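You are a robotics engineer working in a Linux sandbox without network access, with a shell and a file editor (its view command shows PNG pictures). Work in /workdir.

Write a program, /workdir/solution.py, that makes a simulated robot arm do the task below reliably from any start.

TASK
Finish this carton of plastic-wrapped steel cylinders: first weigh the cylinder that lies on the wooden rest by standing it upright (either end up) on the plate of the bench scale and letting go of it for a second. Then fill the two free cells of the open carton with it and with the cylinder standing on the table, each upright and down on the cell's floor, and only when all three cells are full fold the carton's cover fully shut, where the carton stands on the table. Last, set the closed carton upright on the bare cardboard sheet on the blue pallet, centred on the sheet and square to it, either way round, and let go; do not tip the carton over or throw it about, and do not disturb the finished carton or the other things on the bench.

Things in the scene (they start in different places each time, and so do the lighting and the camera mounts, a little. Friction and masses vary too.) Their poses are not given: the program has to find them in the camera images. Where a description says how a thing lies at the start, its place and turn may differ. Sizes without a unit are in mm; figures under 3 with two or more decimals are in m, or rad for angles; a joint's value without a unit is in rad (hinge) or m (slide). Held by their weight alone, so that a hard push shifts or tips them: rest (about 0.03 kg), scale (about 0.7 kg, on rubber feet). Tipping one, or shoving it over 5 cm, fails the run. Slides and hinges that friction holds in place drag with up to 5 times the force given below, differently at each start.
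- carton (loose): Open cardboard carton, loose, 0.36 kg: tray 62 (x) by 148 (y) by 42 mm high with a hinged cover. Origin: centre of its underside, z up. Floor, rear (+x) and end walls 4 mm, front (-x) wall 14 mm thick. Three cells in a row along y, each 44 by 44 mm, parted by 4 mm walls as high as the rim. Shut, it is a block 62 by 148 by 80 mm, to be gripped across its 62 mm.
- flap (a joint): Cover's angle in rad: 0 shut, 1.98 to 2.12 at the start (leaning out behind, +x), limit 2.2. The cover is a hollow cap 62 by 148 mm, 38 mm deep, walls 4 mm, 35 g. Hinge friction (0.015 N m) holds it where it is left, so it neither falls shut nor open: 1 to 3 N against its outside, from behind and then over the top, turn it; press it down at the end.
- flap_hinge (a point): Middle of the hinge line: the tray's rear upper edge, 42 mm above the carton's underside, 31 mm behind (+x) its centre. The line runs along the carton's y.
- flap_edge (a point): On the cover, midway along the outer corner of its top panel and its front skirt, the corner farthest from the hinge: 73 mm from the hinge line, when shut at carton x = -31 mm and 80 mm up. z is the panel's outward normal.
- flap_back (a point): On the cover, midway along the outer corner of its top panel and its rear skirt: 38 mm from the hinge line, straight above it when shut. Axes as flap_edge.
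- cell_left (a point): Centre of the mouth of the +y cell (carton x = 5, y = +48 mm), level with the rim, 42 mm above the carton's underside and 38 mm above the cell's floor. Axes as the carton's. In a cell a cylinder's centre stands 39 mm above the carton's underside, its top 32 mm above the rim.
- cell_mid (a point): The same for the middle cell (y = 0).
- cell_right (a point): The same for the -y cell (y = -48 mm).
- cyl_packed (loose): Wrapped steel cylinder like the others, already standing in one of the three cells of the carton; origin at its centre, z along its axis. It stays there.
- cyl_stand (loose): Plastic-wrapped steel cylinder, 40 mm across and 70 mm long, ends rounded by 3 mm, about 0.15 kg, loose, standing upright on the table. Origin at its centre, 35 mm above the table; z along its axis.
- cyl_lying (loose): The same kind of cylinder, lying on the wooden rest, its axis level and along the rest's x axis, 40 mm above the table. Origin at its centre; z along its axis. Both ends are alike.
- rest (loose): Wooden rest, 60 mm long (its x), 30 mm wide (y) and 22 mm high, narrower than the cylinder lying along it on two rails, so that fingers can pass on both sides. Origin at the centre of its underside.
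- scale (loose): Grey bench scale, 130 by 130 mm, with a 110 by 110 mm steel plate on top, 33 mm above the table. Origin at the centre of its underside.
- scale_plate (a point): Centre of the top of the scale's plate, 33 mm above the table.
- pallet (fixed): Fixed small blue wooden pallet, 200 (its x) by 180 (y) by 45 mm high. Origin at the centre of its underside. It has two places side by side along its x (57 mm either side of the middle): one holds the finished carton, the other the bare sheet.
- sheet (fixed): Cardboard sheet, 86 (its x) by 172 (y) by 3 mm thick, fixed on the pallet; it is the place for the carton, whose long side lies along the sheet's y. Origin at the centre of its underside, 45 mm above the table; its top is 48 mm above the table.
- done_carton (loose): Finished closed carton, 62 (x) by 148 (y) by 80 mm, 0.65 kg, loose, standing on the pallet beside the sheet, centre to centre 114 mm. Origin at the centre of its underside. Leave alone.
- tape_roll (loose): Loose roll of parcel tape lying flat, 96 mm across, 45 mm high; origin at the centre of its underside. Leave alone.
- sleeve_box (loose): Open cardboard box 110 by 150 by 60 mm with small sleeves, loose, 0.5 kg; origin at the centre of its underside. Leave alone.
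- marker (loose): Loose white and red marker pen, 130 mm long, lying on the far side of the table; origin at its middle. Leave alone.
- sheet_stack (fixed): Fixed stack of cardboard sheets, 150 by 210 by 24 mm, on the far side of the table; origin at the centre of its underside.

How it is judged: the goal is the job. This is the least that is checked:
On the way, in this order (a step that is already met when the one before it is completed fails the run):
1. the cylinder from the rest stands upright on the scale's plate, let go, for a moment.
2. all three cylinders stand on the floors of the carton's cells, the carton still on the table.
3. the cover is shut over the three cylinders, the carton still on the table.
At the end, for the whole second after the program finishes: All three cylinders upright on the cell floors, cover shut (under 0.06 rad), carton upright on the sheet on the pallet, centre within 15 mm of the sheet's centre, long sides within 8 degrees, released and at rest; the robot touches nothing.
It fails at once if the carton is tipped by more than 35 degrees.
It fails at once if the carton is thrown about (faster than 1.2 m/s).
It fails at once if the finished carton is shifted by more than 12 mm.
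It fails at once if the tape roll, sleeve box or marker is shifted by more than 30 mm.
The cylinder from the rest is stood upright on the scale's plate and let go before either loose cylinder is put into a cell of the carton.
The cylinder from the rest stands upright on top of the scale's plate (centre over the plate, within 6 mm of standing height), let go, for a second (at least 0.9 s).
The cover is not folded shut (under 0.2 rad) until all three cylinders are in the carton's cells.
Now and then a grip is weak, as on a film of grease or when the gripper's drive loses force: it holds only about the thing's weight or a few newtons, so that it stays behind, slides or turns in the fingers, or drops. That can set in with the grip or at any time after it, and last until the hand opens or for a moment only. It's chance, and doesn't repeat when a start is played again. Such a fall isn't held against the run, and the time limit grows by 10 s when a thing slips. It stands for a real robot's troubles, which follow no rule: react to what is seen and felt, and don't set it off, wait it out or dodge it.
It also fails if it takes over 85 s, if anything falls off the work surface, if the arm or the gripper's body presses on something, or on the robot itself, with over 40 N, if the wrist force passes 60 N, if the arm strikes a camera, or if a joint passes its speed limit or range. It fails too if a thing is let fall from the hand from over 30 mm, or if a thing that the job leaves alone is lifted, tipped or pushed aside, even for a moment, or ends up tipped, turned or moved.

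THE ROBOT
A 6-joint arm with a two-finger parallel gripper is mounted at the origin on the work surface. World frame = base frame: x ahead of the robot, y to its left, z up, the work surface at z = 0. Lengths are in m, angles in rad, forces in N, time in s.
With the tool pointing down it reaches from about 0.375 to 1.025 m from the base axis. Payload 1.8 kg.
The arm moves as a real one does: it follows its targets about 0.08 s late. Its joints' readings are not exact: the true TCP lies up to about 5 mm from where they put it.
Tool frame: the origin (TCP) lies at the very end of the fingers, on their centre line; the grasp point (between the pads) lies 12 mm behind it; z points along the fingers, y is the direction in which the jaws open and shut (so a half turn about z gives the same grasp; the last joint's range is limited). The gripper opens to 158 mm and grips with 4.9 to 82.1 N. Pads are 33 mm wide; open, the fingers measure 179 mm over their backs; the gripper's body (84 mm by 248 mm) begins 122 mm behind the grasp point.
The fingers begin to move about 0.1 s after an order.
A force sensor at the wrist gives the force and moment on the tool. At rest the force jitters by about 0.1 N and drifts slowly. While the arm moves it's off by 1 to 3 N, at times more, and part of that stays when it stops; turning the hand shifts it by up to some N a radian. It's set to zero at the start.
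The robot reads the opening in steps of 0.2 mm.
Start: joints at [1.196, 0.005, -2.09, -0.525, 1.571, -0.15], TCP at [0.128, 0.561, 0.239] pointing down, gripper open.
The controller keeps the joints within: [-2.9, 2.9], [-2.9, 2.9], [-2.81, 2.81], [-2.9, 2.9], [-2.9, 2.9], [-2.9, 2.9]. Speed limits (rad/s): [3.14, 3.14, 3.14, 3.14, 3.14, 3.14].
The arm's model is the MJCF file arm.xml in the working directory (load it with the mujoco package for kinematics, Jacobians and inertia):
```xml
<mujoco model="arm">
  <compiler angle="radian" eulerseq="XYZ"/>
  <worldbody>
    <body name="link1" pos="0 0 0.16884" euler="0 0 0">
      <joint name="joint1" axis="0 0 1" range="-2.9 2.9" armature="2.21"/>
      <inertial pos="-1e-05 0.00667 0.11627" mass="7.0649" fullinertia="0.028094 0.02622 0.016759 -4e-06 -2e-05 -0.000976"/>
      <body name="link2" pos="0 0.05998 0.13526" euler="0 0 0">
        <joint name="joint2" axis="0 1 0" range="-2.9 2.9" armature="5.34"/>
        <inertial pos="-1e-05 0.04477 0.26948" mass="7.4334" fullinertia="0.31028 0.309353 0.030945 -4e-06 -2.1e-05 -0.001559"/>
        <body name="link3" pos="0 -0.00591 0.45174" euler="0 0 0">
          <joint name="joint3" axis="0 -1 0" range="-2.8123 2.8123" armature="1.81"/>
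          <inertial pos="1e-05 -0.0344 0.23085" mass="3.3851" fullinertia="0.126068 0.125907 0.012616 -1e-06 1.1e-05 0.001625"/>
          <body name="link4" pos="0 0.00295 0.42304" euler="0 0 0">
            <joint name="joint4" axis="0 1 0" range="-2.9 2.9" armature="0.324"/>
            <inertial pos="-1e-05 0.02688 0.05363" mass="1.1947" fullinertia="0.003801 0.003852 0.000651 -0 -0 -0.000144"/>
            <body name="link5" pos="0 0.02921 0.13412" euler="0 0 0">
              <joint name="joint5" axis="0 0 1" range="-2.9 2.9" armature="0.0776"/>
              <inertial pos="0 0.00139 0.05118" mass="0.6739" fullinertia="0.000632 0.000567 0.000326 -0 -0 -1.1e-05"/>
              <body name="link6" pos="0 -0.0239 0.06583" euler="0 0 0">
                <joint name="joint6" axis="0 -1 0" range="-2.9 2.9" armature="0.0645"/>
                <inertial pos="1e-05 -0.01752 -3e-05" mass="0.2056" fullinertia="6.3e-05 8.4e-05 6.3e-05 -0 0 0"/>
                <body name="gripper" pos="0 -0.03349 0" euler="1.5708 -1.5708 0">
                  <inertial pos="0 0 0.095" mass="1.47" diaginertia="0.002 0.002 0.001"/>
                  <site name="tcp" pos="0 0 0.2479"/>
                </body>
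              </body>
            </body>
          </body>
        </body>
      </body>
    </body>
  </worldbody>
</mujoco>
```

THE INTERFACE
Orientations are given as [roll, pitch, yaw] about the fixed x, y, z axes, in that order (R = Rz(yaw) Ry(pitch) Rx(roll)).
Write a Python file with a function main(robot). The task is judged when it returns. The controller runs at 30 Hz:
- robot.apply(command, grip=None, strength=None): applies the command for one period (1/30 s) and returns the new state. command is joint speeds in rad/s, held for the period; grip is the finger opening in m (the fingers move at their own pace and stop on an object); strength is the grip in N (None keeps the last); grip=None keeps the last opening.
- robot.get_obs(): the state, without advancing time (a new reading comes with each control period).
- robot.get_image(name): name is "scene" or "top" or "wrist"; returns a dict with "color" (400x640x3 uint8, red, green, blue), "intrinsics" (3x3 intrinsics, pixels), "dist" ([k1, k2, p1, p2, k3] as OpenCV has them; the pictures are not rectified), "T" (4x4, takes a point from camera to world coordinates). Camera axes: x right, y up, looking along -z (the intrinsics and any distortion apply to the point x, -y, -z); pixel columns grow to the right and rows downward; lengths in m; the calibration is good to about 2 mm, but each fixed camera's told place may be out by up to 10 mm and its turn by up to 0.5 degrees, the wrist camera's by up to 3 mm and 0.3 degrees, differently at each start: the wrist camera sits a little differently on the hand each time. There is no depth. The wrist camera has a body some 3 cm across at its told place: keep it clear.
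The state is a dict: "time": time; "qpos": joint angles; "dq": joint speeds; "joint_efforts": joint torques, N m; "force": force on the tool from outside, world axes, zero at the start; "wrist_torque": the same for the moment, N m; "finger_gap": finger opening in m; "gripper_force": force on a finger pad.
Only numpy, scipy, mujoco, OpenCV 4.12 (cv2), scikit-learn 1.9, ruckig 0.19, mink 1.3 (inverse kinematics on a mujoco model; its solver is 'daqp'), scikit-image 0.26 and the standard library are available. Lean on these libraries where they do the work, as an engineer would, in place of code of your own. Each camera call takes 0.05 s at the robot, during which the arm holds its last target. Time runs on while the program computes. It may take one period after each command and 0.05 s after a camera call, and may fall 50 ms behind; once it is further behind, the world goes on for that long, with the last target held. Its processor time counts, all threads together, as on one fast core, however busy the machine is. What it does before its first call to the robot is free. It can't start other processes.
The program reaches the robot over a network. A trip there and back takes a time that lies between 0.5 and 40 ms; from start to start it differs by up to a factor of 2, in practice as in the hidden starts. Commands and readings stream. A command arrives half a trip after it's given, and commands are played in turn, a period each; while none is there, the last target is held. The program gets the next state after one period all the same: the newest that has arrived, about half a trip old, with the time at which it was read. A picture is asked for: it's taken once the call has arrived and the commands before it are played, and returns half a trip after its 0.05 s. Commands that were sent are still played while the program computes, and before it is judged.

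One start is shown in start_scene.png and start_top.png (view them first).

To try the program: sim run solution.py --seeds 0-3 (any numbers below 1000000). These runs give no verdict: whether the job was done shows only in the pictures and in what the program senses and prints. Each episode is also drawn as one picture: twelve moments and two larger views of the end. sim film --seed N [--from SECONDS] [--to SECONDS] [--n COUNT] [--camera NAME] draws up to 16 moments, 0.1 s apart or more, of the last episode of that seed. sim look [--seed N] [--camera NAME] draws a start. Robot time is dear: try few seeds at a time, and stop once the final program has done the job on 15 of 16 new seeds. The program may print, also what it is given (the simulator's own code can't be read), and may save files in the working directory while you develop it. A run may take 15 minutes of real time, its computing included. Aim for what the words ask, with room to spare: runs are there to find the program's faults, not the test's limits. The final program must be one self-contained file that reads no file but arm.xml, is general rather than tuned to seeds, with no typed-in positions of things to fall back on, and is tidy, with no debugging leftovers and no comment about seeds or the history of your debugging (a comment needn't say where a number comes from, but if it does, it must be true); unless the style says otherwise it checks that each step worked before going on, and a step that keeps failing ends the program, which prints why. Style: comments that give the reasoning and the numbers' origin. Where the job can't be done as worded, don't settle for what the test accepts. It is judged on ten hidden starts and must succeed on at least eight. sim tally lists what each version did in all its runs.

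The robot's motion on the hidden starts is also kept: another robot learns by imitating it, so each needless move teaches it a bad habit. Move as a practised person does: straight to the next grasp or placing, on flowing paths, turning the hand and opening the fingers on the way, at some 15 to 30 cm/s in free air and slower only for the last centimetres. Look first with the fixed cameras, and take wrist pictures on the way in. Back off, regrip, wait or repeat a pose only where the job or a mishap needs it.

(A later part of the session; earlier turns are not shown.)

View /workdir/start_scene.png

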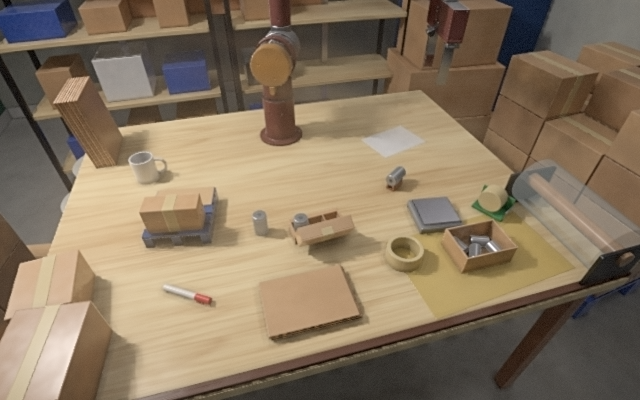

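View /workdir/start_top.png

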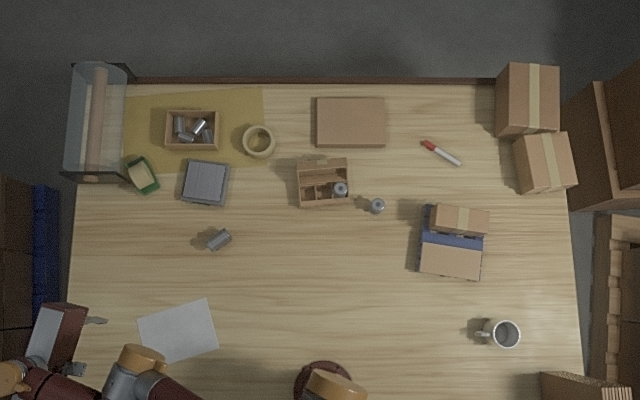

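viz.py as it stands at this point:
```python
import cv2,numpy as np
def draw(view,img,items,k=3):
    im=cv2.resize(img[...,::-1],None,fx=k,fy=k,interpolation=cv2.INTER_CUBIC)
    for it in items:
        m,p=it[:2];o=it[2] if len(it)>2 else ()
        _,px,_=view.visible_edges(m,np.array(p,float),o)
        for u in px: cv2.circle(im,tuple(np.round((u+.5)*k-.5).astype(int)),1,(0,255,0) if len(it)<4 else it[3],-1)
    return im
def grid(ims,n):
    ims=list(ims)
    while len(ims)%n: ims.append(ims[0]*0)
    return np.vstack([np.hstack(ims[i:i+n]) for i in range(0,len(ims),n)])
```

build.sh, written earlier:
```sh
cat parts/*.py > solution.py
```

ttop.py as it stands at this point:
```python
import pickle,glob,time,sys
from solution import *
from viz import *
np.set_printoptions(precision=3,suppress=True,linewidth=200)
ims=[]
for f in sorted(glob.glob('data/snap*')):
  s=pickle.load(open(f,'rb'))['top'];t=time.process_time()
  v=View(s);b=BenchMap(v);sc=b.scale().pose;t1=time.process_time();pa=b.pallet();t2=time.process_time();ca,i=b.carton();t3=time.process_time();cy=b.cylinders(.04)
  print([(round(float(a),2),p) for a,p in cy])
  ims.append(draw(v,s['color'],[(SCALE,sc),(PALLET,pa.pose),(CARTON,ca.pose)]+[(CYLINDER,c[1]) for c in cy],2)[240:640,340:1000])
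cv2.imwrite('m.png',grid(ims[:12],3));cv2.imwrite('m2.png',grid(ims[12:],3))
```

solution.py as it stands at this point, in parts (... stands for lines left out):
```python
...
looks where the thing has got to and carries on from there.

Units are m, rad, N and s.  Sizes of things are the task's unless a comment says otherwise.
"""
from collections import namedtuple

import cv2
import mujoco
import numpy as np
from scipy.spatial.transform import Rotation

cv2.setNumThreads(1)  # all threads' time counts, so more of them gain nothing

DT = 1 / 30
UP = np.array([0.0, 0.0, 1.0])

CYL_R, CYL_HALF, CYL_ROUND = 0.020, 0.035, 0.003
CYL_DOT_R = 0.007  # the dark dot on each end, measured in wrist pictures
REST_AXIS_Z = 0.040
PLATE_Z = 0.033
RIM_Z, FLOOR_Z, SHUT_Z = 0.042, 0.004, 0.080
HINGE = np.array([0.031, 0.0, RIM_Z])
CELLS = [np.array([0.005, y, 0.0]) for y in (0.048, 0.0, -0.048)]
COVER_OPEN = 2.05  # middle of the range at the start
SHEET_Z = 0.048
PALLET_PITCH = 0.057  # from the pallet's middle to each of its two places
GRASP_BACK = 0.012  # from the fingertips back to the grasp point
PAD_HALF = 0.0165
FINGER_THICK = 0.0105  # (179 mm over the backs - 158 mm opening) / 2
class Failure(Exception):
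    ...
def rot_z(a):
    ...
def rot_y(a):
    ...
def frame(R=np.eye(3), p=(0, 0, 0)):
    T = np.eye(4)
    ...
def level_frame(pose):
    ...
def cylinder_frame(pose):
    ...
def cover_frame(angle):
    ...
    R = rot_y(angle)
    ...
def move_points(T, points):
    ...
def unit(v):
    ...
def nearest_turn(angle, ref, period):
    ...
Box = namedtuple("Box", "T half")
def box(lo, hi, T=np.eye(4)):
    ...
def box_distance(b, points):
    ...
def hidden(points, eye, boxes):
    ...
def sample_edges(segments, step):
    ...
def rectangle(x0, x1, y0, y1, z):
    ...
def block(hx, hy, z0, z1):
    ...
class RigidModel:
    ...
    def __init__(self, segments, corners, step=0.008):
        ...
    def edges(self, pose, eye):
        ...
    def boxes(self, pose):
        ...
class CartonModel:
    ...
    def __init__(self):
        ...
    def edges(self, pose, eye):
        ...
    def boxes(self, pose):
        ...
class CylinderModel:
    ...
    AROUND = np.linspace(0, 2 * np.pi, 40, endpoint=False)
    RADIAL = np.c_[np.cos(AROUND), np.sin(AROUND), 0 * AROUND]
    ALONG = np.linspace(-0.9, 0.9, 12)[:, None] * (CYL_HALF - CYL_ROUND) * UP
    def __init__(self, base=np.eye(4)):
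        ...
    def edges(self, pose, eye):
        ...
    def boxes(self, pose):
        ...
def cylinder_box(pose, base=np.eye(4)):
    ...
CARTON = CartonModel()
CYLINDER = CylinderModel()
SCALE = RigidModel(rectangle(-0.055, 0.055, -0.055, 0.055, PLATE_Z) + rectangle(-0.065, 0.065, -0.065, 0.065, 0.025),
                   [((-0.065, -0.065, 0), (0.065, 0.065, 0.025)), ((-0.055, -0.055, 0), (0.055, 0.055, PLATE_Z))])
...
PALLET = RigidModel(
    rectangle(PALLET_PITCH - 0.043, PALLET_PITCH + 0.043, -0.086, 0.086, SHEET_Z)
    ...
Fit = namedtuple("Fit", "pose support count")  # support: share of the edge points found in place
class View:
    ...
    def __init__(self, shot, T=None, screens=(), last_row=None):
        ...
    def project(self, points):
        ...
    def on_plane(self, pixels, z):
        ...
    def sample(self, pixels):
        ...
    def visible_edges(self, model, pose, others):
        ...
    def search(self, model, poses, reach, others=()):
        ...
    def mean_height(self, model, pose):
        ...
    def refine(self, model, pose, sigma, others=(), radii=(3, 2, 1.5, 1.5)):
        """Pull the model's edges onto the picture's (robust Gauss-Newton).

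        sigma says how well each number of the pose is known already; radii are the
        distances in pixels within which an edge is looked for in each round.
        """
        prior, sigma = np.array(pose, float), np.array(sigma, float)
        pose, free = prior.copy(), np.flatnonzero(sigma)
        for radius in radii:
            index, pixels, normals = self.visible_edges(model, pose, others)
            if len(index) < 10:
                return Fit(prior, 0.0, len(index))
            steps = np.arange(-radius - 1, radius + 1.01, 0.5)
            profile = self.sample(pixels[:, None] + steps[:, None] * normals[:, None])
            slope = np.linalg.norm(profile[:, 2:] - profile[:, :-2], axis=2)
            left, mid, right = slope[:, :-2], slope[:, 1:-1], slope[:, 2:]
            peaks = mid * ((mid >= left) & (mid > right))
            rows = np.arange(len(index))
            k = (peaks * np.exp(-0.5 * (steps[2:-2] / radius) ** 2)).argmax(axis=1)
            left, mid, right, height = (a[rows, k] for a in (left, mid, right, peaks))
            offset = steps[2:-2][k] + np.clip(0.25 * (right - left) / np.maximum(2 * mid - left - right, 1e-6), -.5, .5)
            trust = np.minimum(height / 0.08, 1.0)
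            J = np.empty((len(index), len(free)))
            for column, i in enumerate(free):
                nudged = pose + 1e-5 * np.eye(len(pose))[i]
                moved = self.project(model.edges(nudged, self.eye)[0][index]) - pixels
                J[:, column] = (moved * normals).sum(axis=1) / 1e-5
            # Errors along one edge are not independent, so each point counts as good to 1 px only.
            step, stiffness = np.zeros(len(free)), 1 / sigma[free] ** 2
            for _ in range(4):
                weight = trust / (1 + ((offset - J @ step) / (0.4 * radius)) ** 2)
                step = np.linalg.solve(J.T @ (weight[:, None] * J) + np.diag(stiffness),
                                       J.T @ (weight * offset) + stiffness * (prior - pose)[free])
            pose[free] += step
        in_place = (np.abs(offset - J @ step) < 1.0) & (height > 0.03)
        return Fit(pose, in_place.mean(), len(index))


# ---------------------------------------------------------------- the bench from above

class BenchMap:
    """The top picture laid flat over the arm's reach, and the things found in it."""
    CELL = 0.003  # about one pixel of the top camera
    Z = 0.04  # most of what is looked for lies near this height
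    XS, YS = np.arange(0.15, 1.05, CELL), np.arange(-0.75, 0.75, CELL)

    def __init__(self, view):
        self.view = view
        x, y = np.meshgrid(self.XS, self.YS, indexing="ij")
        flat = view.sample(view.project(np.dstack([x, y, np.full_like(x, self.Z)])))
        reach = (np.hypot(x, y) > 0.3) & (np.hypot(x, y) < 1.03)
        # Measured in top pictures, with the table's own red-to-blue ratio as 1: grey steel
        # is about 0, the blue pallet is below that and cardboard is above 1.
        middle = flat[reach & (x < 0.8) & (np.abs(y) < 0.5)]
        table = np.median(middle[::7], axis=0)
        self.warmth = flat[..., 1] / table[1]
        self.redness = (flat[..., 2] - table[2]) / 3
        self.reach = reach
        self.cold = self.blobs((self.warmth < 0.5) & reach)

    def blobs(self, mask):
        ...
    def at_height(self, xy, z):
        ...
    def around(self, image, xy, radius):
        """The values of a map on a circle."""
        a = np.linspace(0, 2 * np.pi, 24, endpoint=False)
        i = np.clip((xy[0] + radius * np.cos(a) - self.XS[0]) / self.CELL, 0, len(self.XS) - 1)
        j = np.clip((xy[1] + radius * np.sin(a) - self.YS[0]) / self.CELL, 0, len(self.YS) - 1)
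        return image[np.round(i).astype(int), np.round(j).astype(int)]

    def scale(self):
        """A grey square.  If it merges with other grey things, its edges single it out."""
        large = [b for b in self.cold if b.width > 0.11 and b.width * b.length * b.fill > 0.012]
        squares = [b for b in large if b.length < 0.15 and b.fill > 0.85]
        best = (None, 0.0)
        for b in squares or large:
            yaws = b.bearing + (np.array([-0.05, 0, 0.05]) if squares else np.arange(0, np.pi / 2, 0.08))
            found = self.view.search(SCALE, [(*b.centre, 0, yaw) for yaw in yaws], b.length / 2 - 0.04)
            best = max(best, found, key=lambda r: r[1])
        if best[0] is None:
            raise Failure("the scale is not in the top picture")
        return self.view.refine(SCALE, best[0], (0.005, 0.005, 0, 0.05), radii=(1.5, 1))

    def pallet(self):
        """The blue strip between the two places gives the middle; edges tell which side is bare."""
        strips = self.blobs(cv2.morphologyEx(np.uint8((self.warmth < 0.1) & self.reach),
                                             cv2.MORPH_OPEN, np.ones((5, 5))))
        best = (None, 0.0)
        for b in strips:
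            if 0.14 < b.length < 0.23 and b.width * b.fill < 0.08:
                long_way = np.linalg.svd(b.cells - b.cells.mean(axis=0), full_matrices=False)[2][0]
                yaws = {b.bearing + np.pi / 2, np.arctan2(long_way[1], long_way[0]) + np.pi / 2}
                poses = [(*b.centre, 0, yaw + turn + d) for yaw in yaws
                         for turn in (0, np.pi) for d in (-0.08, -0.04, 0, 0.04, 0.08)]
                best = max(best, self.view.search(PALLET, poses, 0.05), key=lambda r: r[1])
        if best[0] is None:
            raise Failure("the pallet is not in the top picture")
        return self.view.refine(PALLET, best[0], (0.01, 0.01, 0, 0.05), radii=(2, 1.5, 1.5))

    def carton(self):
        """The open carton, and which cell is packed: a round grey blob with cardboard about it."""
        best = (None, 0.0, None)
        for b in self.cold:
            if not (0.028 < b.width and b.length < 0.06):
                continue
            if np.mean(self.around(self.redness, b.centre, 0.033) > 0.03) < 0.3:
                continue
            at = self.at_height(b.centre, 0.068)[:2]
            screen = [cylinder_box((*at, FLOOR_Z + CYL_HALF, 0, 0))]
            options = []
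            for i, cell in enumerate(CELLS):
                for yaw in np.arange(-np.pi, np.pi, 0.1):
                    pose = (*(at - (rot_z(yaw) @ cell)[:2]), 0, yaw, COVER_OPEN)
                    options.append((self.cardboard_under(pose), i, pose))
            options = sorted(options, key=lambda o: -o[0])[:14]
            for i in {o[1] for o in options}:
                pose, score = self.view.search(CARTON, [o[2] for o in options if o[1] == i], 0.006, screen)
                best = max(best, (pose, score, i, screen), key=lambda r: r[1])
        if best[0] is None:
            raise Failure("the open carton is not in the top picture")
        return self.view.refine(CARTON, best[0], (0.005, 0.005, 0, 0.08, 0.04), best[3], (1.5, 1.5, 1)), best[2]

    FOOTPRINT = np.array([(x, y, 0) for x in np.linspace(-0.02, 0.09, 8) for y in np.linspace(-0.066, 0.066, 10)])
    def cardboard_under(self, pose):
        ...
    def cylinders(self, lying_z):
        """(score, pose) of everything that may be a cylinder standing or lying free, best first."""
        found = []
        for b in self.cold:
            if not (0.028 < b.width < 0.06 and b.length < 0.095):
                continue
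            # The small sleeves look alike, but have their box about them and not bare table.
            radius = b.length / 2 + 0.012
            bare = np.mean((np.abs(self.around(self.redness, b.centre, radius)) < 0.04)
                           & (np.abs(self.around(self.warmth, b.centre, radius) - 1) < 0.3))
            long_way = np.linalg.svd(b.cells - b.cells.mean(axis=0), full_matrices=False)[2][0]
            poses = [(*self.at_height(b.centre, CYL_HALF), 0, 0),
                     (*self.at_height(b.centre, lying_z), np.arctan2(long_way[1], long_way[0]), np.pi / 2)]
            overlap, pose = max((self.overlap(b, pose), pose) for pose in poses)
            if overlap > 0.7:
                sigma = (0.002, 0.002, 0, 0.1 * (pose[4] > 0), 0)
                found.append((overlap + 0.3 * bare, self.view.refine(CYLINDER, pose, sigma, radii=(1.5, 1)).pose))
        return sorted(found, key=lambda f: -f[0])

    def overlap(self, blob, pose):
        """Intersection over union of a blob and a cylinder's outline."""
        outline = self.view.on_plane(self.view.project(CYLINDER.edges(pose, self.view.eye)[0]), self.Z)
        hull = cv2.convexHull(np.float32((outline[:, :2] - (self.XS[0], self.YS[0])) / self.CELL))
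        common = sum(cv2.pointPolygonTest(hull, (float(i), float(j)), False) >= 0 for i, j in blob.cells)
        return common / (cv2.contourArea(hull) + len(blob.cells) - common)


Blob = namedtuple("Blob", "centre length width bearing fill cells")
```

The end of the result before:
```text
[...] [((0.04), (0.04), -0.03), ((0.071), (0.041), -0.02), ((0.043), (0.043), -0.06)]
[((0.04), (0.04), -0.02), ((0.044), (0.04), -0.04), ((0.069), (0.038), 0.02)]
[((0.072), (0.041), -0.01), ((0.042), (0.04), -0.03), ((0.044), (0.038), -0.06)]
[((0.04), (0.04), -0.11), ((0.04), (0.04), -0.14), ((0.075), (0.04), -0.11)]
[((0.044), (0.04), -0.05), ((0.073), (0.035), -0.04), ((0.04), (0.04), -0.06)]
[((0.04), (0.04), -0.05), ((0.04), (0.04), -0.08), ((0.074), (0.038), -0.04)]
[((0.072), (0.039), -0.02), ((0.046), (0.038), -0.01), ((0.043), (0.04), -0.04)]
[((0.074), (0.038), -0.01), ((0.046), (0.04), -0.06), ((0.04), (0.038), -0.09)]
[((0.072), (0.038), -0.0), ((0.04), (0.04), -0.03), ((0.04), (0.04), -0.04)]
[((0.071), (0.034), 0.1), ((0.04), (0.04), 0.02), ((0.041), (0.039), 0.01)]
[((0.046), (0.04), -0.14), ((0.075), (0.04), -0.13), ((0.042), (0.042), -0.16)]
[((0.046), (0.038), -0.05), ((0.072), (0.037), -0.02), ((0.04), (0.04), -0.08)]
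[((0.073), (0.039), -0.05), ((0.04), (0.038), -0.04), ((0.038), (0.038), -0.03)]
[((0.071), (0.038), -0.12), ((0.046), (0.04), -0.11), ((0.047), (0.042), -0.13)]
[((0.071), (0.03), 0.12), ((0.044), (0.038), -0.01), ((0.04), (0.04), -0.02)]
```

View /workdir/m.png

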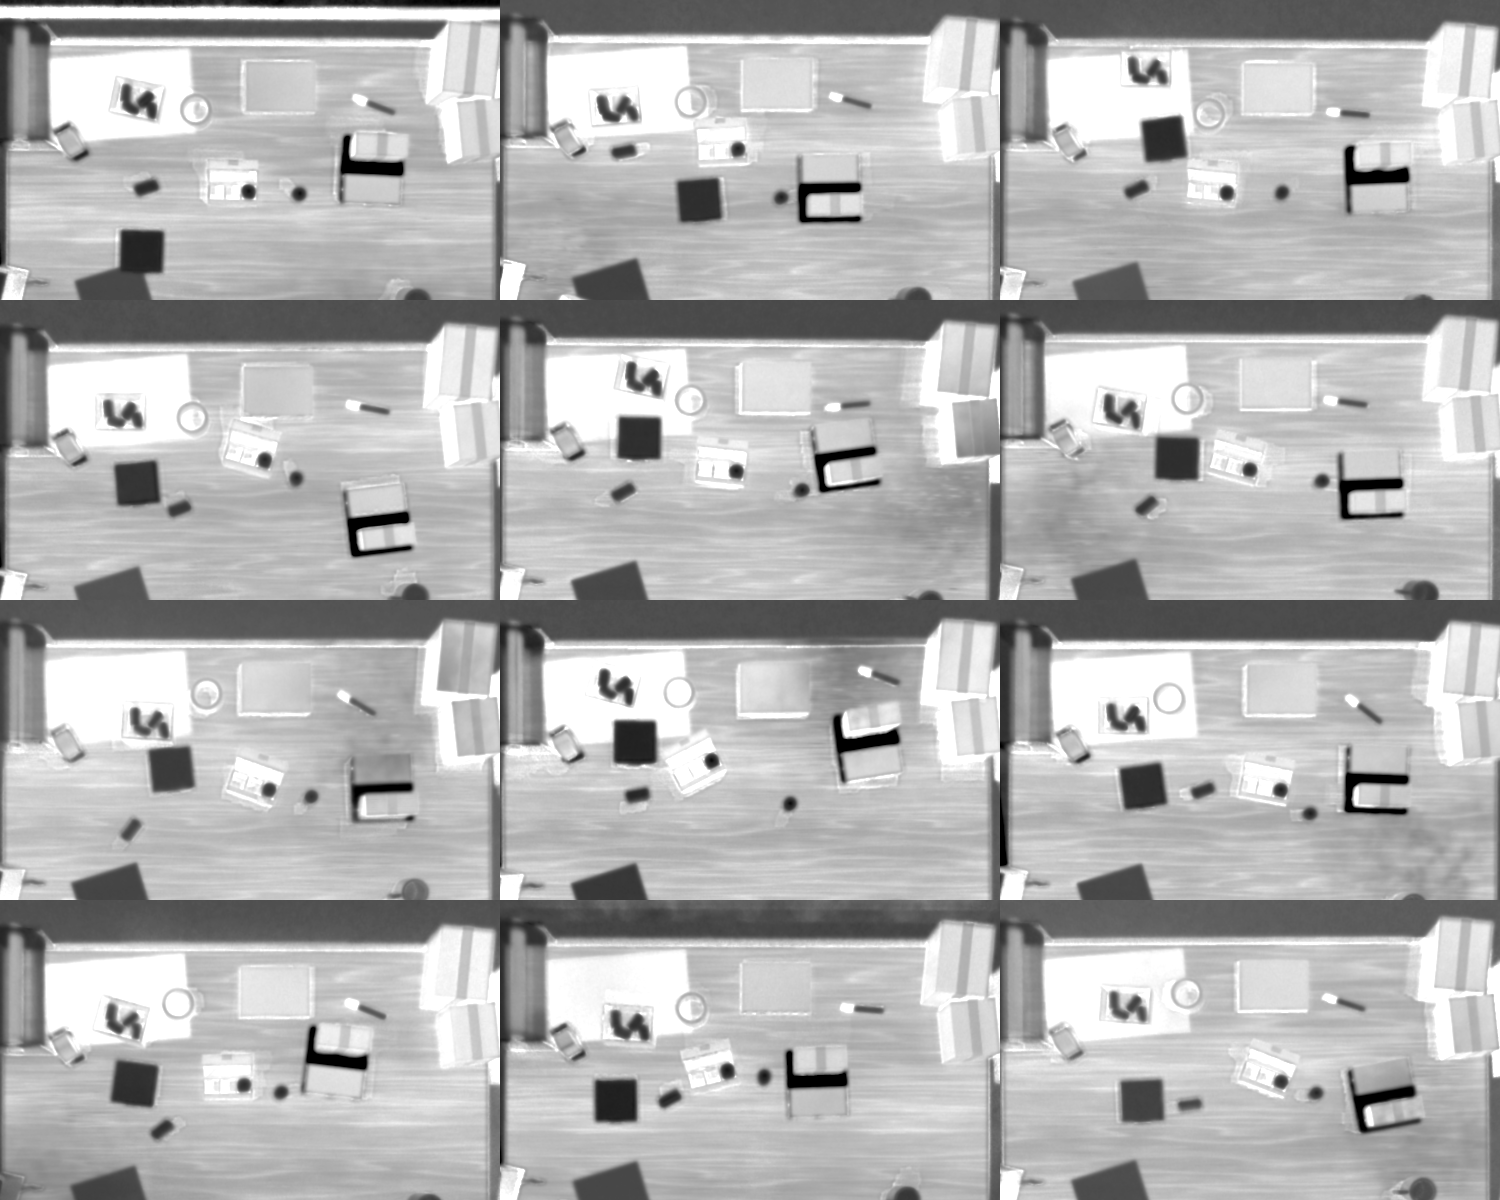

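```bash
cd /workdir; python - <<'E'
p='parts/d_survey.py';s=open(p).read()
s=s.replace("""        self.cold = self.blobs((self.warmth < 0.5) & reach)
""","""        # Glare bleaches the table and steel mirrors it, so no single threshold always serves.
        self.cold = [b for level in (0.5, 0.3, 0.68) for b in self.blobs((self.warmth < level) & reach)]
""")
a=s.index("    def scale(self):");b=s.index("    def pallet(self):")
s=s[:a]+'''    def scale(self):
        """A grey square.  If it merges with other grey things, its edges single it out."""
        large = distinct([b for b in self.cold if 0.11 < b.width and b.length < 0.5
                          and b.width * b.length * b.fill > 0.012])
        squares = [b for b in large if b.length < 0.15 and b.fill > 0.85]
        best = (None, 0.0)
        for b in squares or large:
            yaws = b.bearing + (np.array([-0.05, 0, 0.05]) if squares else np.arange(0, np.pi / 2, 0.08))
            found = self.view.search(SCALE, [(*b.centre, 0, yaw) for yaw in yaws], b.length / 2 - 0.04)
            best = max(best, found, key=lambda r: r[1])
        if best[0] is None:
            raise Failure("the scale is not in the top picture")
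        return self.view.refine(SCALE, best[0], (0.005, 0.005, 0, 0.05), radii=(1.5, 1)).pose

    def pallet(self):
        """The blue strip between the two places gives the middle; edges tell which side is bare."""
        best = (None, 0.0)
        for level in (0.1, -0.4, 0.4):
            blue = cv2.morphologyEx(np.uint8((self.warmth < level) & self.reach), cv2.MORPH_OPEN, np.ones((5, 5)))
            for b in self.blobs(blue):
                if 0.14 < b.length < 0.25 and b.width * b.fill < 0.08:
                    poses = [(*b.centre, 0, b.bearing + turn + d)
                             for turn in (np.pi / 2, -np.pi / 2) for d in np.linspace(-0.12, 0.12, 7)]
                    best = max(best, self.view.search(PALLET, poses, 0.05), key=lambda r: r[1])
            if best[1] > 0.55:
                break
        if best[0] is None:
            raise Failure("the pallet is not in the top picture")
        return self.view.refine(PALLET, best[0], (0.01, 0.01, 0, 0.05), radii=(2, 1.5, 1.5)).pose

'''+s[s.index("    def carton(self):"):]
s=s.replace("""        for b in self.cold:
            if not (0.028 < b.width and b.length < 0.06):
                continue
""","""        for b in distinct([b for b in self.cold if 0.032 < b.width and b.length < 0.056]):
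""")
s=s.replace("(1.5, 1.5, 1)), best[2]","(1.5, 1.5, 1)).pose, best[2]")
a=s.index("            if overlap > 0.7:");b=s.index("    def overlap(")
s=s[:a]+'''            if overlap > 0.65:
                found.append(Sighting(np.array(pose[:2]), np.array(pose), overlap + 0.4 * bare))
        return distinct(sorted(found, key=lambda f: -f.score))

'''+s[b:]
s=s.replace('"""(score, pose) of everything','"""Sightings of everything')
s=s.replace('''Blob = namedtuple("Blob", "centre length width bearing fill cells")


''','')
s=s.replace('''class BenchMap:''','''Blob = namedtuple("Blob", "centre length width bearing fill cells")
Sighting = namedtuple("Sighting", "centre pose score")


def distinct(items):
    """Drop the items that lie where an earlier one does."""
    kept = []
    for item in items:
        if all(np.linalg.norm(item.centre - other.centre) > 0.02 for other in kept):
            kept.append(item)
    return kept


class BenchMap:''')
open(p,'w').write(s)

p='parts/c_view.py';s=open(p).read()
s=s.replace("""            slope = np""","""            light = np.exp(profile[..., 0])  # in logs an edge would seem to lie on its dark side
            profile[..., 0] = light / light.mean(axis=1, keepdims=True)
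            slope = np""")
open(p,'w').write(s)

p='parts/b_models.py';s=open(p).read()
s=s.rstrip()+'''


def pads_model(gap):
    """The pads' outlines as the wrist camera sees them, in the tool frame.

    The numbers are a fit to twenty wrist pictures of the open hand.
    """
    half, tip, heel = 0.0147, -0.0031, -0.047
    segments = []
    for side in (1, -1):
        face, base = side * (gap / 2 + 0.0005), side * (gap / 2 + 0.0019)
        segments += [((-half, face, tip), (half, face, tip)), ((-half, face, tip), (-half, face, heel)),
                     ((half, base, tip), (half, base, heel)), ((-half, base, heel), (half, base, heel))]
    return RigidModel(segments, [], step=0.003)


def finger_boxes(tool, gap):
    """The fingers; as the wrist pictures show, they widen behind the pads."""
    boxes = []
    for side in (1, -1):
        inner = side * gap / 2
        boxes += [box((-PAD_HALF, inner, -0.05), (PAD_HALF, inner + side * FINGER_THICK, 0), tool),
                  box((-0.028, inner, -0.134), (0.028, inner + side * 0.016, -0.05), tool)]
    return boxes


def box_points(b, step):
    """A grid of points through a box, its corners among them."""
    axes = [np.linspace(-h, h, int(2 * h / step) + 2) for h in b.half]
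    return move_points(b.T, np.stack(np.meshgrid(*axes), axis=-1).reshape(-1, 3))


'''
open(p,'w').write(s)
p='parts/a_head.py';s=open(p).read()
s=s.replace("import mujoco\nimport numpy as np\nfrom scipy.spatial.transform import Rotation\n","import mink\nimport mujoco\nimport numpy as np\nimport ruckig\n")
open(p,'w').write(s)
E
cat > parts/e_arm.py <<'E'
# ---------------------------------------------------------------- the arm
# A hand pose is (x, y, z, yaw, lean): the grasp point, the bearing of the tool's x axis,
# and the hand's lean from upright about the jaws' axis, towards the tool's x.

FAST, NEAR, FEEL = 0.30, 0.12, 0.015  # speeds in free air, near things, and feeling for contact
TURN_RADIUS = 0.2  # a turn counts as a path this long per radian: 1.5 rad/s in free air
PATH_METRIC = np.array([1, 1, 1, TURN_RADIUS, TURN_RADIUS])


def tool_frame(pose):
    R = rot_z(pose[3]) @ rot_y(pose[4]) @ np.diag([1.0, -1.0, -1.0])
    return frame(R, pose[:3] + GRASP_BACK * R[:, 2])


def shifted(pose, offset):
    return np.concatenate([pose[:3] + offset, pose[3:]])


def backed_off(pose, distance):
    return shifted(pose, -distance * tool_frame(pose)[:3, 2])


def rounded(waypoints, radius):
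    """The path through the waypoints with every corner cut by a parabola."""
    points = [waypoints[0]]
    for p in waypoints[1:]:
        if np.linalg.norm((p - points[-1]) * PATH_METRIC) > 1e-5:
            points.append(p)
    path, s = [points[0]], np.linspace(0, 1, 24)[:, None]
    for i in range(1, len(points) - 1):
        ends = []
        for j in (i - 1, i + 1):
            leg = points[j] - points[i]
            most = 1.0 if j in (0, len(points) - 1) else 0.5
            ends.append(points[i] + leg * min(most, radius / np.linalg.norm(leg * PATH_METRIC)))
        path.extend((1 - s) ** 2 * ends[0] + 2 * s * (1 - s) * points[i] + s ** 2 * ends[1])
    return np.array(path + [points[-1]])


class Stroke:
    """A jerk-limited move along a path.  Strokes add up, so one may begin before the last has ended."""

    def __init__(self, path, speed):
        self.offsets = path - path[0]
        self.lengths = np.append(0, np.cumsum(np.linalg.norm(np.diff(path, axis=0) * PATH_METRIC, axis=1)))
        request, self.profile = ruckig.InputParameter(1), ruckig.Trajectory(1)
        request.current_position, request.target_position = [0.0], [self.lengths[-1]]
        request.max_velocity, request.max_acceleration, request.max_jerk = [speed], [1.0], [7.0]
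        ruckig.Ruckig(1).calculate(request, self.profile)
        self.time = 0.0

    @property
    def time_left(self):
        return self.profile.duration - self.time

    def advance(self):
        """This period's share of the move."""
        before = self.offset()
        self.time = min(self.time + DT, self.profile.duration)
        return self.offset() - before

    def offset(self):
        s = self.profile.at_time(self.time)[0][0]
        return np.array([np.interp(s, self.lengths, column) for column in self.offsets.T])


class Arm:
    """Streams smooth hand paths to the robot and keeps the newest state."""

    def __init__(self, robot, model):
        self.robot = robot
        self.state = robot.get_obs()
        self.model = model
        self.reading = mink.Configuration(model)
        self.target = mink.Configuration(model, self.state["qpos"])
        self.task = mink.FrameTask("tcp", "site", position_cost=1.0, orientation_cost=0.3)
        speeds = {model.joint(i).name: 2.4 for i in range(6)}  # three quarters of the limit
        self.limits = [mink.ConfigurationLimit(model, min_distance_from_limits=0.04),
                       mink.VelocityLimit(model, speeds)]
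        self.pose = self.measured_pose(0.0)  # where the target is now
        self.goal = self.pose.copy()  # where it will be once all strokes have ended
        self.strokes = []
        self.opening, self.strength = self.gap, None
        self.watch = None  # called after every period

    @property
    def gap(self):
        return self.state["finger_gap"]

    @property
    def time(self):
        return self.state["time"]

    def tool(self):
        self.reading.update(self.state["qpos"])
        return self.reading.get_transform_frame_to_world("tcp", "site").as_matrix()

    def measured_pose(self, yaw_near):
        T = self.tool()
        yaw = nearest_turn(np.arctan2(T[0, 1], -T[1, 1]), yaw_near, 2 * np.pi)
        return np.array([*(T[:3, 3] - GRASP_BACK * T[:3, 2]), yaw, np.arctan2(-T[2, 0], -T[2, 2])])

    def tick(self):
        for stroke in self.strokes:
            self.pose = self.pose + stroke.advance()
        self.strokes = [stroke for stroke in self.strokes if stroke.time_left > 0]
        self.task.set_target(mink.SE3.from_matrix(tool_frame(self.pose)))
        speeds = mink.solve_ik(self.target, [self.task], DT, "daqp", damping=1e-6, limits=self.limits)
        self.target.integrate_inplace(speeds, DT)
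        self.state = self.robot.apply(speeds, grip=self.opening, strength=self.strength)
        if self.watch:
            self.watch()

    def start(self, waypoints, speed=FAST, radius=0.05):
        path = rounded([self.goal] + [np.array(p, float) for p in waypoints], radius)
        self.strokes.append(Stroke(path, speed))
        self.goal = path[-1]

    def run(self, lead=0.0, until=None):
        """Play the strokes until `lead` seconds of them are left; True if `until` cut that short."""
        while any(stroke.time_left > lead for stroke in self.strokes):
            self.tick()
            if until and until():
                return True
        return False

    def move(self, waypoints, speed=FAST, radius=0.05, lead=0.0, until=None):
        self.start(waypoints, speed, radius)
        return self.run(lead, until)

    def wait(self, seconds):
        for _ in range(int(round(seconds / DT))):
            self.tick()

    def stop_here(self):
        """After a touch: take back what the target has run ahead of the lagging arm."""
        self.strokes = []
        self.pose = self.pose.copy()
        self.pose[2] = self.measured_pose(self.pose[3])[2] - self.sag
        self.goal = self.pose.copy()

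    sag = 0.0

    def grip(self, strength):
        """Close on something; returns the gap once the fingers have stopped."""
        self.opening, self.strength = 0.0, strength
        gaps = []
        while len(gaps) < 8 or (gaps[-3] - gaps[-1] > 3e-4 and len(gaps) < 75):
            self.tick()
            gaps.append(self.gap)
        return self.gap

    def release(self, opening):
        """Open the fingers, and wait until they are clear of what they held."""
        self.watch, self.opening = None, opening
        clear = min(opening - 0.001, self.gap + 0.004)
        for _ in range(30):
            self.tick()
            if self.gap > clear:
                return


E
cat > parts/f_job.py <<'E'
class Job:
    def __init__(self, robot, model):
        self.robot = robot
        self.arm = Arm(robot, model)

    def survey(self):
        top, wrist = self.robot.get_image("top"), self.robot.get_image("wrist")
        bench = BenchMap(View(top))
        self.scale, self.pallet = bench.scale(), bench.pallet()
        self.carton, packed = bench.carton()
        self.full = [packed]
        seen = [s.pose for s in bench.cylinders(REST_AXIS_Z) if np.linalg.norm(s.centre - self.cell(packed)[:2]) > 0.03]
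        self.lying = next(p for p in seen if p[4] > 0)
        self.standing = next(p for p in seen if p[4] == 0)
        self.told_mount = np.linalg.inv(self.arm.tool()) @ wrist["T"]
        view, pads = View(wrist, self.told_mount), pads_model(self.arm.gap)
        pose, _ = view.search(pads, [(0, 0, z, 0) for z in (-0.003, 0, 0.003)], 0.007)
        fit = view.refine(pads, pose, (0.003, 0.003, 0.003, 0.003), radii=(2, 1.5, 1.5))
        self.mount = np.linalg.inv(level_frame(fit.pose)) @ self.told_mount
        print('pads', fit)
        self.held = None

    def cell(self, i):
        return move_points(level_frame(self.carton), CELLS[i])

    def packed_boxes(self):
        return [cylinder_box((*(self.cell(i) + (FLOOR_Z + CYL_HALF) * UP), self.carton[3], 0)) for i in self.full]

    def look(self):
        shot = self.robot.get_image("wrist")
        tool = shot["T"] @ np.linalg.inv(self.told_mount)
        view = View(shot, tool @ self.mount, finger_boxes(tool, self.arm.gap + 0.002), 312)
        view.tool = tool
        return view

    def see_cylinder(self, pose, reach):
        view = self.look()
        turns = (-0.1, 0, 0.1) if pose[4] else (0,)
        p, sc = view.search(CYLINDER, [pose + (0, 0, 0, t, 0) for t in turns], reach)
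        fit = view.refine(CYLINDER, p, (0.005, 0.005, 0.003, 0.1 * (pose[4] > 0), 0))
        print('cyl', self.arm.time, fit, sc, fit.pose - pose)
        return fit.pose

    def see_carton(self, view, reach, others=()):
        others = list(others) + self.packed_boxes()
        p, sc = view.search(CARTON, [self.carton + (0, 0, 0, t, 0) for t in (-0.03, 0, 0.03)], reach, others)
        fit = view.refine(CARTON, p, (0.005, 0.005, 0.004, 0.04, 0.04), others)
        print('carton', self.arm.time, fit, sc, fit.pose - self.carton)
        self.carton = fit.pose

    def touch(self, pose, beyond=0.008):
        arm = self.arm
        arm.move([shifted(pose, 0.006 * UP)], NEAR, lead=0.15)
        base = arm.state["force"][2]
        hit = arm.move([shifted(pose, -beyond * UP)], FEEL, until=lambda: arm.state["force"][2] - base > 4)
        print('touch', hit, arm.time, arm.measured_pose(0)[2] - pose[2], arm.pose[2] - pose[2])
        arm.stop_here()

    def over(self, pose, level):
        arm = self.arm
        a, b = arm.goal.copy(), pose.copy()
        a[2], b[2] = max(a[2], level), max(b[2], level)
        arm.move([a, b, pose])
        arm.wait(0.1)

    def insert(self, i):
        arm = self.arm
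        yaw = self.carton[3] - np.pi / 2
        seat = np.array([*(self.cell(i) + (FLOOR_Z + 0.070 - 0.012) * UP), yaw, 0])
        self.over(shifted(seat, 0.085 * UP), 0.18)
        view = self.look()
        held = np.array([0, 0, -GRASP_BACK + 0.023, 0, 0])
        model = CylinderModel(view.tool)
        fit = view.refine(model, held, (0.003, 0.001, 0.003, 0, 0.03))
        print('held', fit)
        self.see_carton(view, 0.025, [cylinder_box(held, view.tool)])
        seat = np.array([*(self.cell(i) + (FLOOR_Z + 0.070 - 0.012) * UP), self.carton[3] - np.pi / 2, 0])
        seat[:3] -= tool_frame(seat)[:3, 0] * fit.pose[0]
        arm.move([shifted(seat, 0.06 * UP), shifted(seat, 0.045 * UP)], NEAR, 0.02)
        arm.wait(0.15)
        self.see_carton(self.look(), 0.004, [cylinder_box(held, arm.tool())])
        base = arm.state["force"][2]
        if arm.move([shifted(seat, 0.03 * UP)], 0.03, until=lambda: arm.state["force"][2] - base > 8):
            arm.stop_here()
            raise Failure("blocked")
        self.touch(seat)
        arm.release(0.05)
        self.full.append(i)

    def run(self):
        arm = self.arm
        self.survey()
        yaw = nearest_turn(self.lying[3], -np.pi / 2, np.pi)
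        grasp = np.array([*self.lying[:3], yaw, -np.pi / 4])
        arm.opening = 0.075
        arm.move([backed_off(grasp, 0.085)])
        arm.wait(0.1)
        cyl = self.see_cylinder(self.lying, 0.03)
        shift = cyl[:3] - self.lying[:3]
        for p in (self.scale, self.carton, self.standing, self.pallet):
            p[:2] += shift[:2]
        grasp = np.array([*cyl[:3], nearest_turn(cyl[3], yaw, np.pi), -np.pi / 4])
        arm.move([backed_off(grasp, 0.045), grasp], NEAR)
        print('grip', arm.grip(25))
        place = np.array([*self.scale[:2], PLATE_Z + CYL_HALF + cyl[2] - REST_AXIS_Z, -np.pi / 2 + 0.4, np.pi / 4])
        self.over(shifted(place, 0.03 * UP), 0.13)
        self.look()
        self.touch(place)
        arm.release(0.07)
        cyl = np.array([*arm.goal[:3], 0, 0])
        top = np.array([*cyl[:2], cyl[2] + 0.023, place[3], 0])
        arm.move([top], 0.15)
        cyl = self.see_cylinder(cyl, 0.005)
        print('grip', arm.grip(25))
        self.insert(0)
        grasp = np.array([*self.standing[:2], 0.058, arm.goal[3], 0])
        arm.move([shifted(arm.goal, 0.03 * UP)], lead=0.2)
        arm.opening = 0.07
        self.over(shifted(grasp, 0.05 * UP), 0.135)
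        cyl = self.see_cylinder(self.standing, 0.02)
        grasp[:3] = cyl[:3] + 0.023 * UP
        arm.move([shifted(grasp, 0.025 * UP), grasp], NEAR)
        print('grip', arm.grip(25))
        self.insert(1)
        C, yaw = level_frame(self.carton), self.carton[3] - np.pi / 2

        def tip(x, z):
            return np.array([*move_points(C, (x, 0, z + GRASP_BACK)), yaw, 0])

        def push(angle):
            if angle > np.pi / 2:
                x, _, z = move_points(cover_frame(angle), (-0.031, 0, SHUT_Z)) - 0.014 * UP
            else:
                x, _, z = move_points(cover_frame(angle), (-0.031 + 0.014, 0, SHUT_Z))
            return tip(x + FINGER_THICK, z)
        arm.move([tip(0.005, 0.085)], lead=0.2)
        arm.opening = 0.0
        behind = push(self.carton[4] + 0.03)
        behind[:3] += 0.008 * C[:3, 0]
        high = behind.copy(); high[2] = tip(0, 0.118)[2]
        arm.move([tip(0.005, 0.118), high, behind], 0.2, 0.03, lead=0.1)
        arm.move([push(a) for a in np.linspace(self.carton[4], 0.12, 24)], 0.1, lead=0.1)
        self.touch(push(0))
        arm.move([tip(0, 0.105)], NEAR, lead=0.1)
        arm.opening = 0.09
        arm.wait(0.8)
        self.carton[4] = 0
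        self.full = []
        self.see_carton(self.look(), 0.01)
        C, yaw = level_frame(self.carton), self.carton[3] - np.pi / 2
        arm.move([tip(0, 0.015)], NEAR)
        print('grip', arm.grip(50))
        sheet = move_points(level_frame(self.pallet), (PALLET_PITCH, 0, SHEET_Z))
        place = np.array([*(sheet + 0.027 * UP), nearest_turn(self.pallet[3] - np.pi / 2, yaw, np.pi), 0])
        self.over(shifted(place, 0.04 * UP), 0.18)
        view = self.look()
        self.touch(place)
        arm.release(0.08)
        arm.move([shifted(arm.goal, 0.1 * UP)])
        self.look()


def main(robot):
    model = mujoco.MjModel.from_xml_path("arm.xml")
    try:
        Job(robot, model).run()
    except Failure as failure:
        print("stopped:", failure)
E
cat > dev_tail.py <<'E'


import pickle, time as _time
np.set_printoptions(precision=4, suppress=True, linewidth=200)
_main = main
LOG = dict(states=[], shots=[], fits=[])
class _Rec:
    def __init__(s, r): s.r = r
    def get_obs(s): return s.r.get_obs()
    def apply(s, c, grip=None, strength=None):
        o = s.r.apply(c, grip=grip, strength=strength); LOG['states'].append((np.array(c), grip, o)); return o
    def get_image(s, n):
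        im = s.r.get_image(n); LOG['shots'].append((n, len(LOG['states']), im)); return im
_vi = View.__init__
def _init(s, shot, *a, **k):
    _vi(s, shot, *a, **k); s.idx = [i for i, x in enumerate(LOG['shots']) if x[2] is shot][0]
View.__init__ = _init
_rf = View.refine
def _refine(s, model, pose, sigma, others=(), *a, **k):
    f = _rf(s, model, pose, sigma, others, *a, **k)
    name = type(model).__name__
    for n in ('SCALE', 'PALLET'):
        if model is globals()[n]: name = n
    LOG['fits'].append(dict(idx=s.idx, name=name, base=getattr(model, 'base', None), pose=f.pose.copy(), start=np.array(pose), support=f.support, T=s.T,
        screens=[tuple(b) for b in s.screens], others=[tuple(b) for b in others], size=s.size))
    return f
View.refine = _refine
def main(robot):
    try: _main(_Rec(robot))
    finally:
        n = f'data/run_{_time.time():.2f}.pkl'; print('LOG', n)
        pickle.dump(LOG, open(n, 'wb'))
E
echo 'cat parts/*.py > solution.py; cat solution.py dev_tail.py > dev.py' > build.sh; sh build.sh
cat > ttop.py <<'E'
import pickle,glob,time,sys
from solution import *
from viz import *
np.set_printoptions(precision=3,suppress=True,linewidth=200)
ims=[]
S=[pickle.load(open(f,'rb'))['top'] for f in sorted(glob.glob('data/snap*'))]
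for s in S:
  t=time.process_time()
  v=View(s);b=BenchMap(v);sc=b.scale();t1=time.process_time();pa=b.pallet();t2=time.process_time();ca,i=b.carton();t3=time.process_time();cy=b.cylinders(.04)
  print(np.diff([t,t1,t2,t3,time.process_time()]),sc[:2],pa,ca,i,[(round(float(c.score),2),int(c.pose[4])) for c in cy])
E
python ttop.py; time sim run dev.py --seeds 0
```

```text
[0.11  0.063 0.109 0.056] [0.386 0.193] [ 0.582 -0.377  0.     3.332] [ 0.53  -0.018  0.    -0.231  2.074] 2 [(1.34, 1), (1.24, 0), (0.95, 0)]
[0.119 0.096 0.098 0.053] [0.587 0.393] [ 0.429 -0.299  0.    -0.085] [0.52  0.04  0.    0.167 2.024] 2 [(1.31, 1), (1.28, 0), (0.86, 0)]
[0.091 0.093 0.106 0.059] [0.358 0.315] [ 0.432 -0.322  0.     3.303] [ 0.544  0.016  0.    -0.053  1.993] 2 [(1.3, 1), (1.25, 0), (1.03, 0)]
[0.085 0.055 0.191 0.057] [0.391 0.215] [ 0.618 -0.363  0.     3.214] [ 0.483  0.028  0.    -0.132  2.054] 2 [(1.27, 1), (1.21, 0), (0.88, 0)]
[0.088 0.107 0.109 0.052] [0.594 0.302] [ 0.428 -0.306  0.     0.178] [ 0.496  0.034  0.    -0.035  2.054] 2 [(1.33, 1), (1.28, 0), (1.01, 0)]
[0.084 0.058 0.105 0.058] [0.406 0.319] [ 0.418 -0.389  0.     0.106] [ 0.577 -0.051  0.     0.004  2.012] 2 [(1.28, 1), (1.26, 0), (0.94, 0)]
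[0.123 0.103 0.101 0.061] [0.319 0.348] [ 0.542 -0.276  0.     3.296] [0.43  0.012 0.    0.072 2.061] 2 [(1.33, 1), (1.3, 0), (1.1, 0)]
[0.094 0.105 0.108 0.076] [0.524 0.19 ] [ 0.42  -0.27   0.     3.314] [ 0.516  0.005  0.    -0.095  2.015] 2 [(1.27, 0), (1.26, 1), (1.05, 0), (0.93, 1), (0.79, 1)]
[0.177 0.096 0.097 0.072] [0.294 0.327] [ 0.537 -0.368  0.     3.097] [ 0.467  0.053  0.    -0.046  2.059] 2 [(1.31, 1), (1.3, 0), (1.03, 0), (0.88, 0)]
[0.09  0.077 0.14  0.075] [0.451 0.152] [ 0.483 -0.24   0.     0.011] [0.588 0.081 0.    0.04  2.057] 2 [(1.26, 0), (1.17, 1), (0.83, 0)]
[0.086 0.064 0.103 0.054] [0.637 0.259] [ 0.511 -0.385  0.     3.195] [ 0.466  0.114  0.    -0.087  2.028] 2 [(1.33, 1), (1.28, 0), (1.03, 0)]
[0.088 0.061 0.102 0.059] [0.502 0.341] [ 0.388 -0.386  0.     0.116] [ 0.568  0.004  0.    -0.268  2.045] 2 [(1.29, 0), (1.27, 1), (0.95, 0)]
[0.093 0.101 0.102 0.057] [0.641 0.335] [ 0.582 -0.289  0.     0.14 ] [ 0.53   0.088  0.    -0.113  2.014] 2 [(1.34, 1), (1.27, 0), (0.92, 0)]
[0.08  0.06  0.109 0.06 ] [0.578 0.219] [ 0.494 -0.366  0.     0.034] [ 0.543  0.046  0.    -0.263  2.003] 2 [(1.31, 1), (1.26, 0), (1.03, 0)]
[0.089 0.108 0.102 0.047] [0.546 0.237] [ 0.484 -0.398  0.     0.039] [ 0.486 -0.01   0.    -0.339  2.046] 2 [(1.34, 1), (1.25, 0), (1.03, 0)]
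[0.091 0.099 0.109 0.062] [0.628 0.347] [ 0.615 -0.356  0.     3.297] [0.535 0.152 0.    0.468 2.051] 2 [(1.32, 1), (1.31, 0), (0.94, 0)]
[0.087 0.149 0.103 0.066] [0.493 0.324] [ 0.509 -0.383  0.    -0.036] [ 0.479 -0.044  0.    -0.19   2.036] 2 [(1.32, 1), (1.24, 0), (0.95, 0)]
[0.087 0.101 0.114 0.076] [0.501 0.348] [ 0.56  -0.26   0.     3.024] [0.484 0.061 0.    0.019 2.018] 2 [(1.28, 0), (1.28, 1), (0.88, 0)]
[0.086 0.105 0.105 0.058] [0.45  0.407] [ 0.498 -0.203  0.     3.173] [0.514 0.109 0.    0.241 2.037] 2 [(1.31, 0), (1.27, 1), (1.09, 0), (1.02, 1)]
[0.088 0.057 0.102 0.059] [0.449 0.327] [ 0.462 -0.406  0.     0.187] [ 0.512 -0.046  0.    -0.364  2.004] 2 [(1.24, 0), (1.2, 1), (0.93, 0)]
seed 0: ran (13.84 s)
  peaks (forces smoothed over 0.04 s; joint_speed as a share of its limit): {'wrist_N': 10.82, 'joint_speed': 0.44}
  printed:
    pads Fit(pose=array([-0.0012,  0.0011, -0.0003, -0.0007]), support=np.float64(0.967391304347826), count=92)
    cyl 3.3083 Fit(pose=array([0.5245, 0.1913, 0.0372, 1.6397, 1.5708]), support=np.float64(1.0), count=64) 0.8973799347877502 [-0.011  -0.0037 -0.0028  0.0312  0.    ]
    grip 0.039711
    touch True 7.6167 0.004450620422904075 0.00019436507482910315
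    cyl 9.15 Fit(pose=array([0.3774, 0.1902, 0.0629, 0.    , 0.    ]), support=np.float64(0.9880952380952381), count=84) 0.7299027442932129 [ 0.0027  0.0012 -0.0067  0.      0.    ]
    grip 0.039345
    held Fit(pose=array([ 0.0007,  0.0001,  0.0152,  0.    , -0.0193]), support=np.float64(0.7738095238095238), count=84)
    carton 11.2667 Fit(pose=array([ 0.5228, -0.0172, -0.0023, -0.2209,  2.096 ]), support=np.float64(0.8115183246073299), count=191) 0.6419326663017273 [ 0.0041  0.0043 -0.0023  0.0104  0.0221]
    carton 12.0833 Fit(pose=array([ 0.5225, -0.0172, -0.0029, -0.2216,  2.0918]), support=np.float64(0.8225806451612904), count=186) 0.7123820185661316 [-0.0002 -0.     -0.0007 -0.0007 -0.0042]
    stopped: blocked
    LOG data/run_1799216574.06.pkl
seed 0 drawn, picture: /workdir/pics/film_21_0.png
1 run

real	0m47.898s
user	0m0.061s
sys	0m0.018s
```

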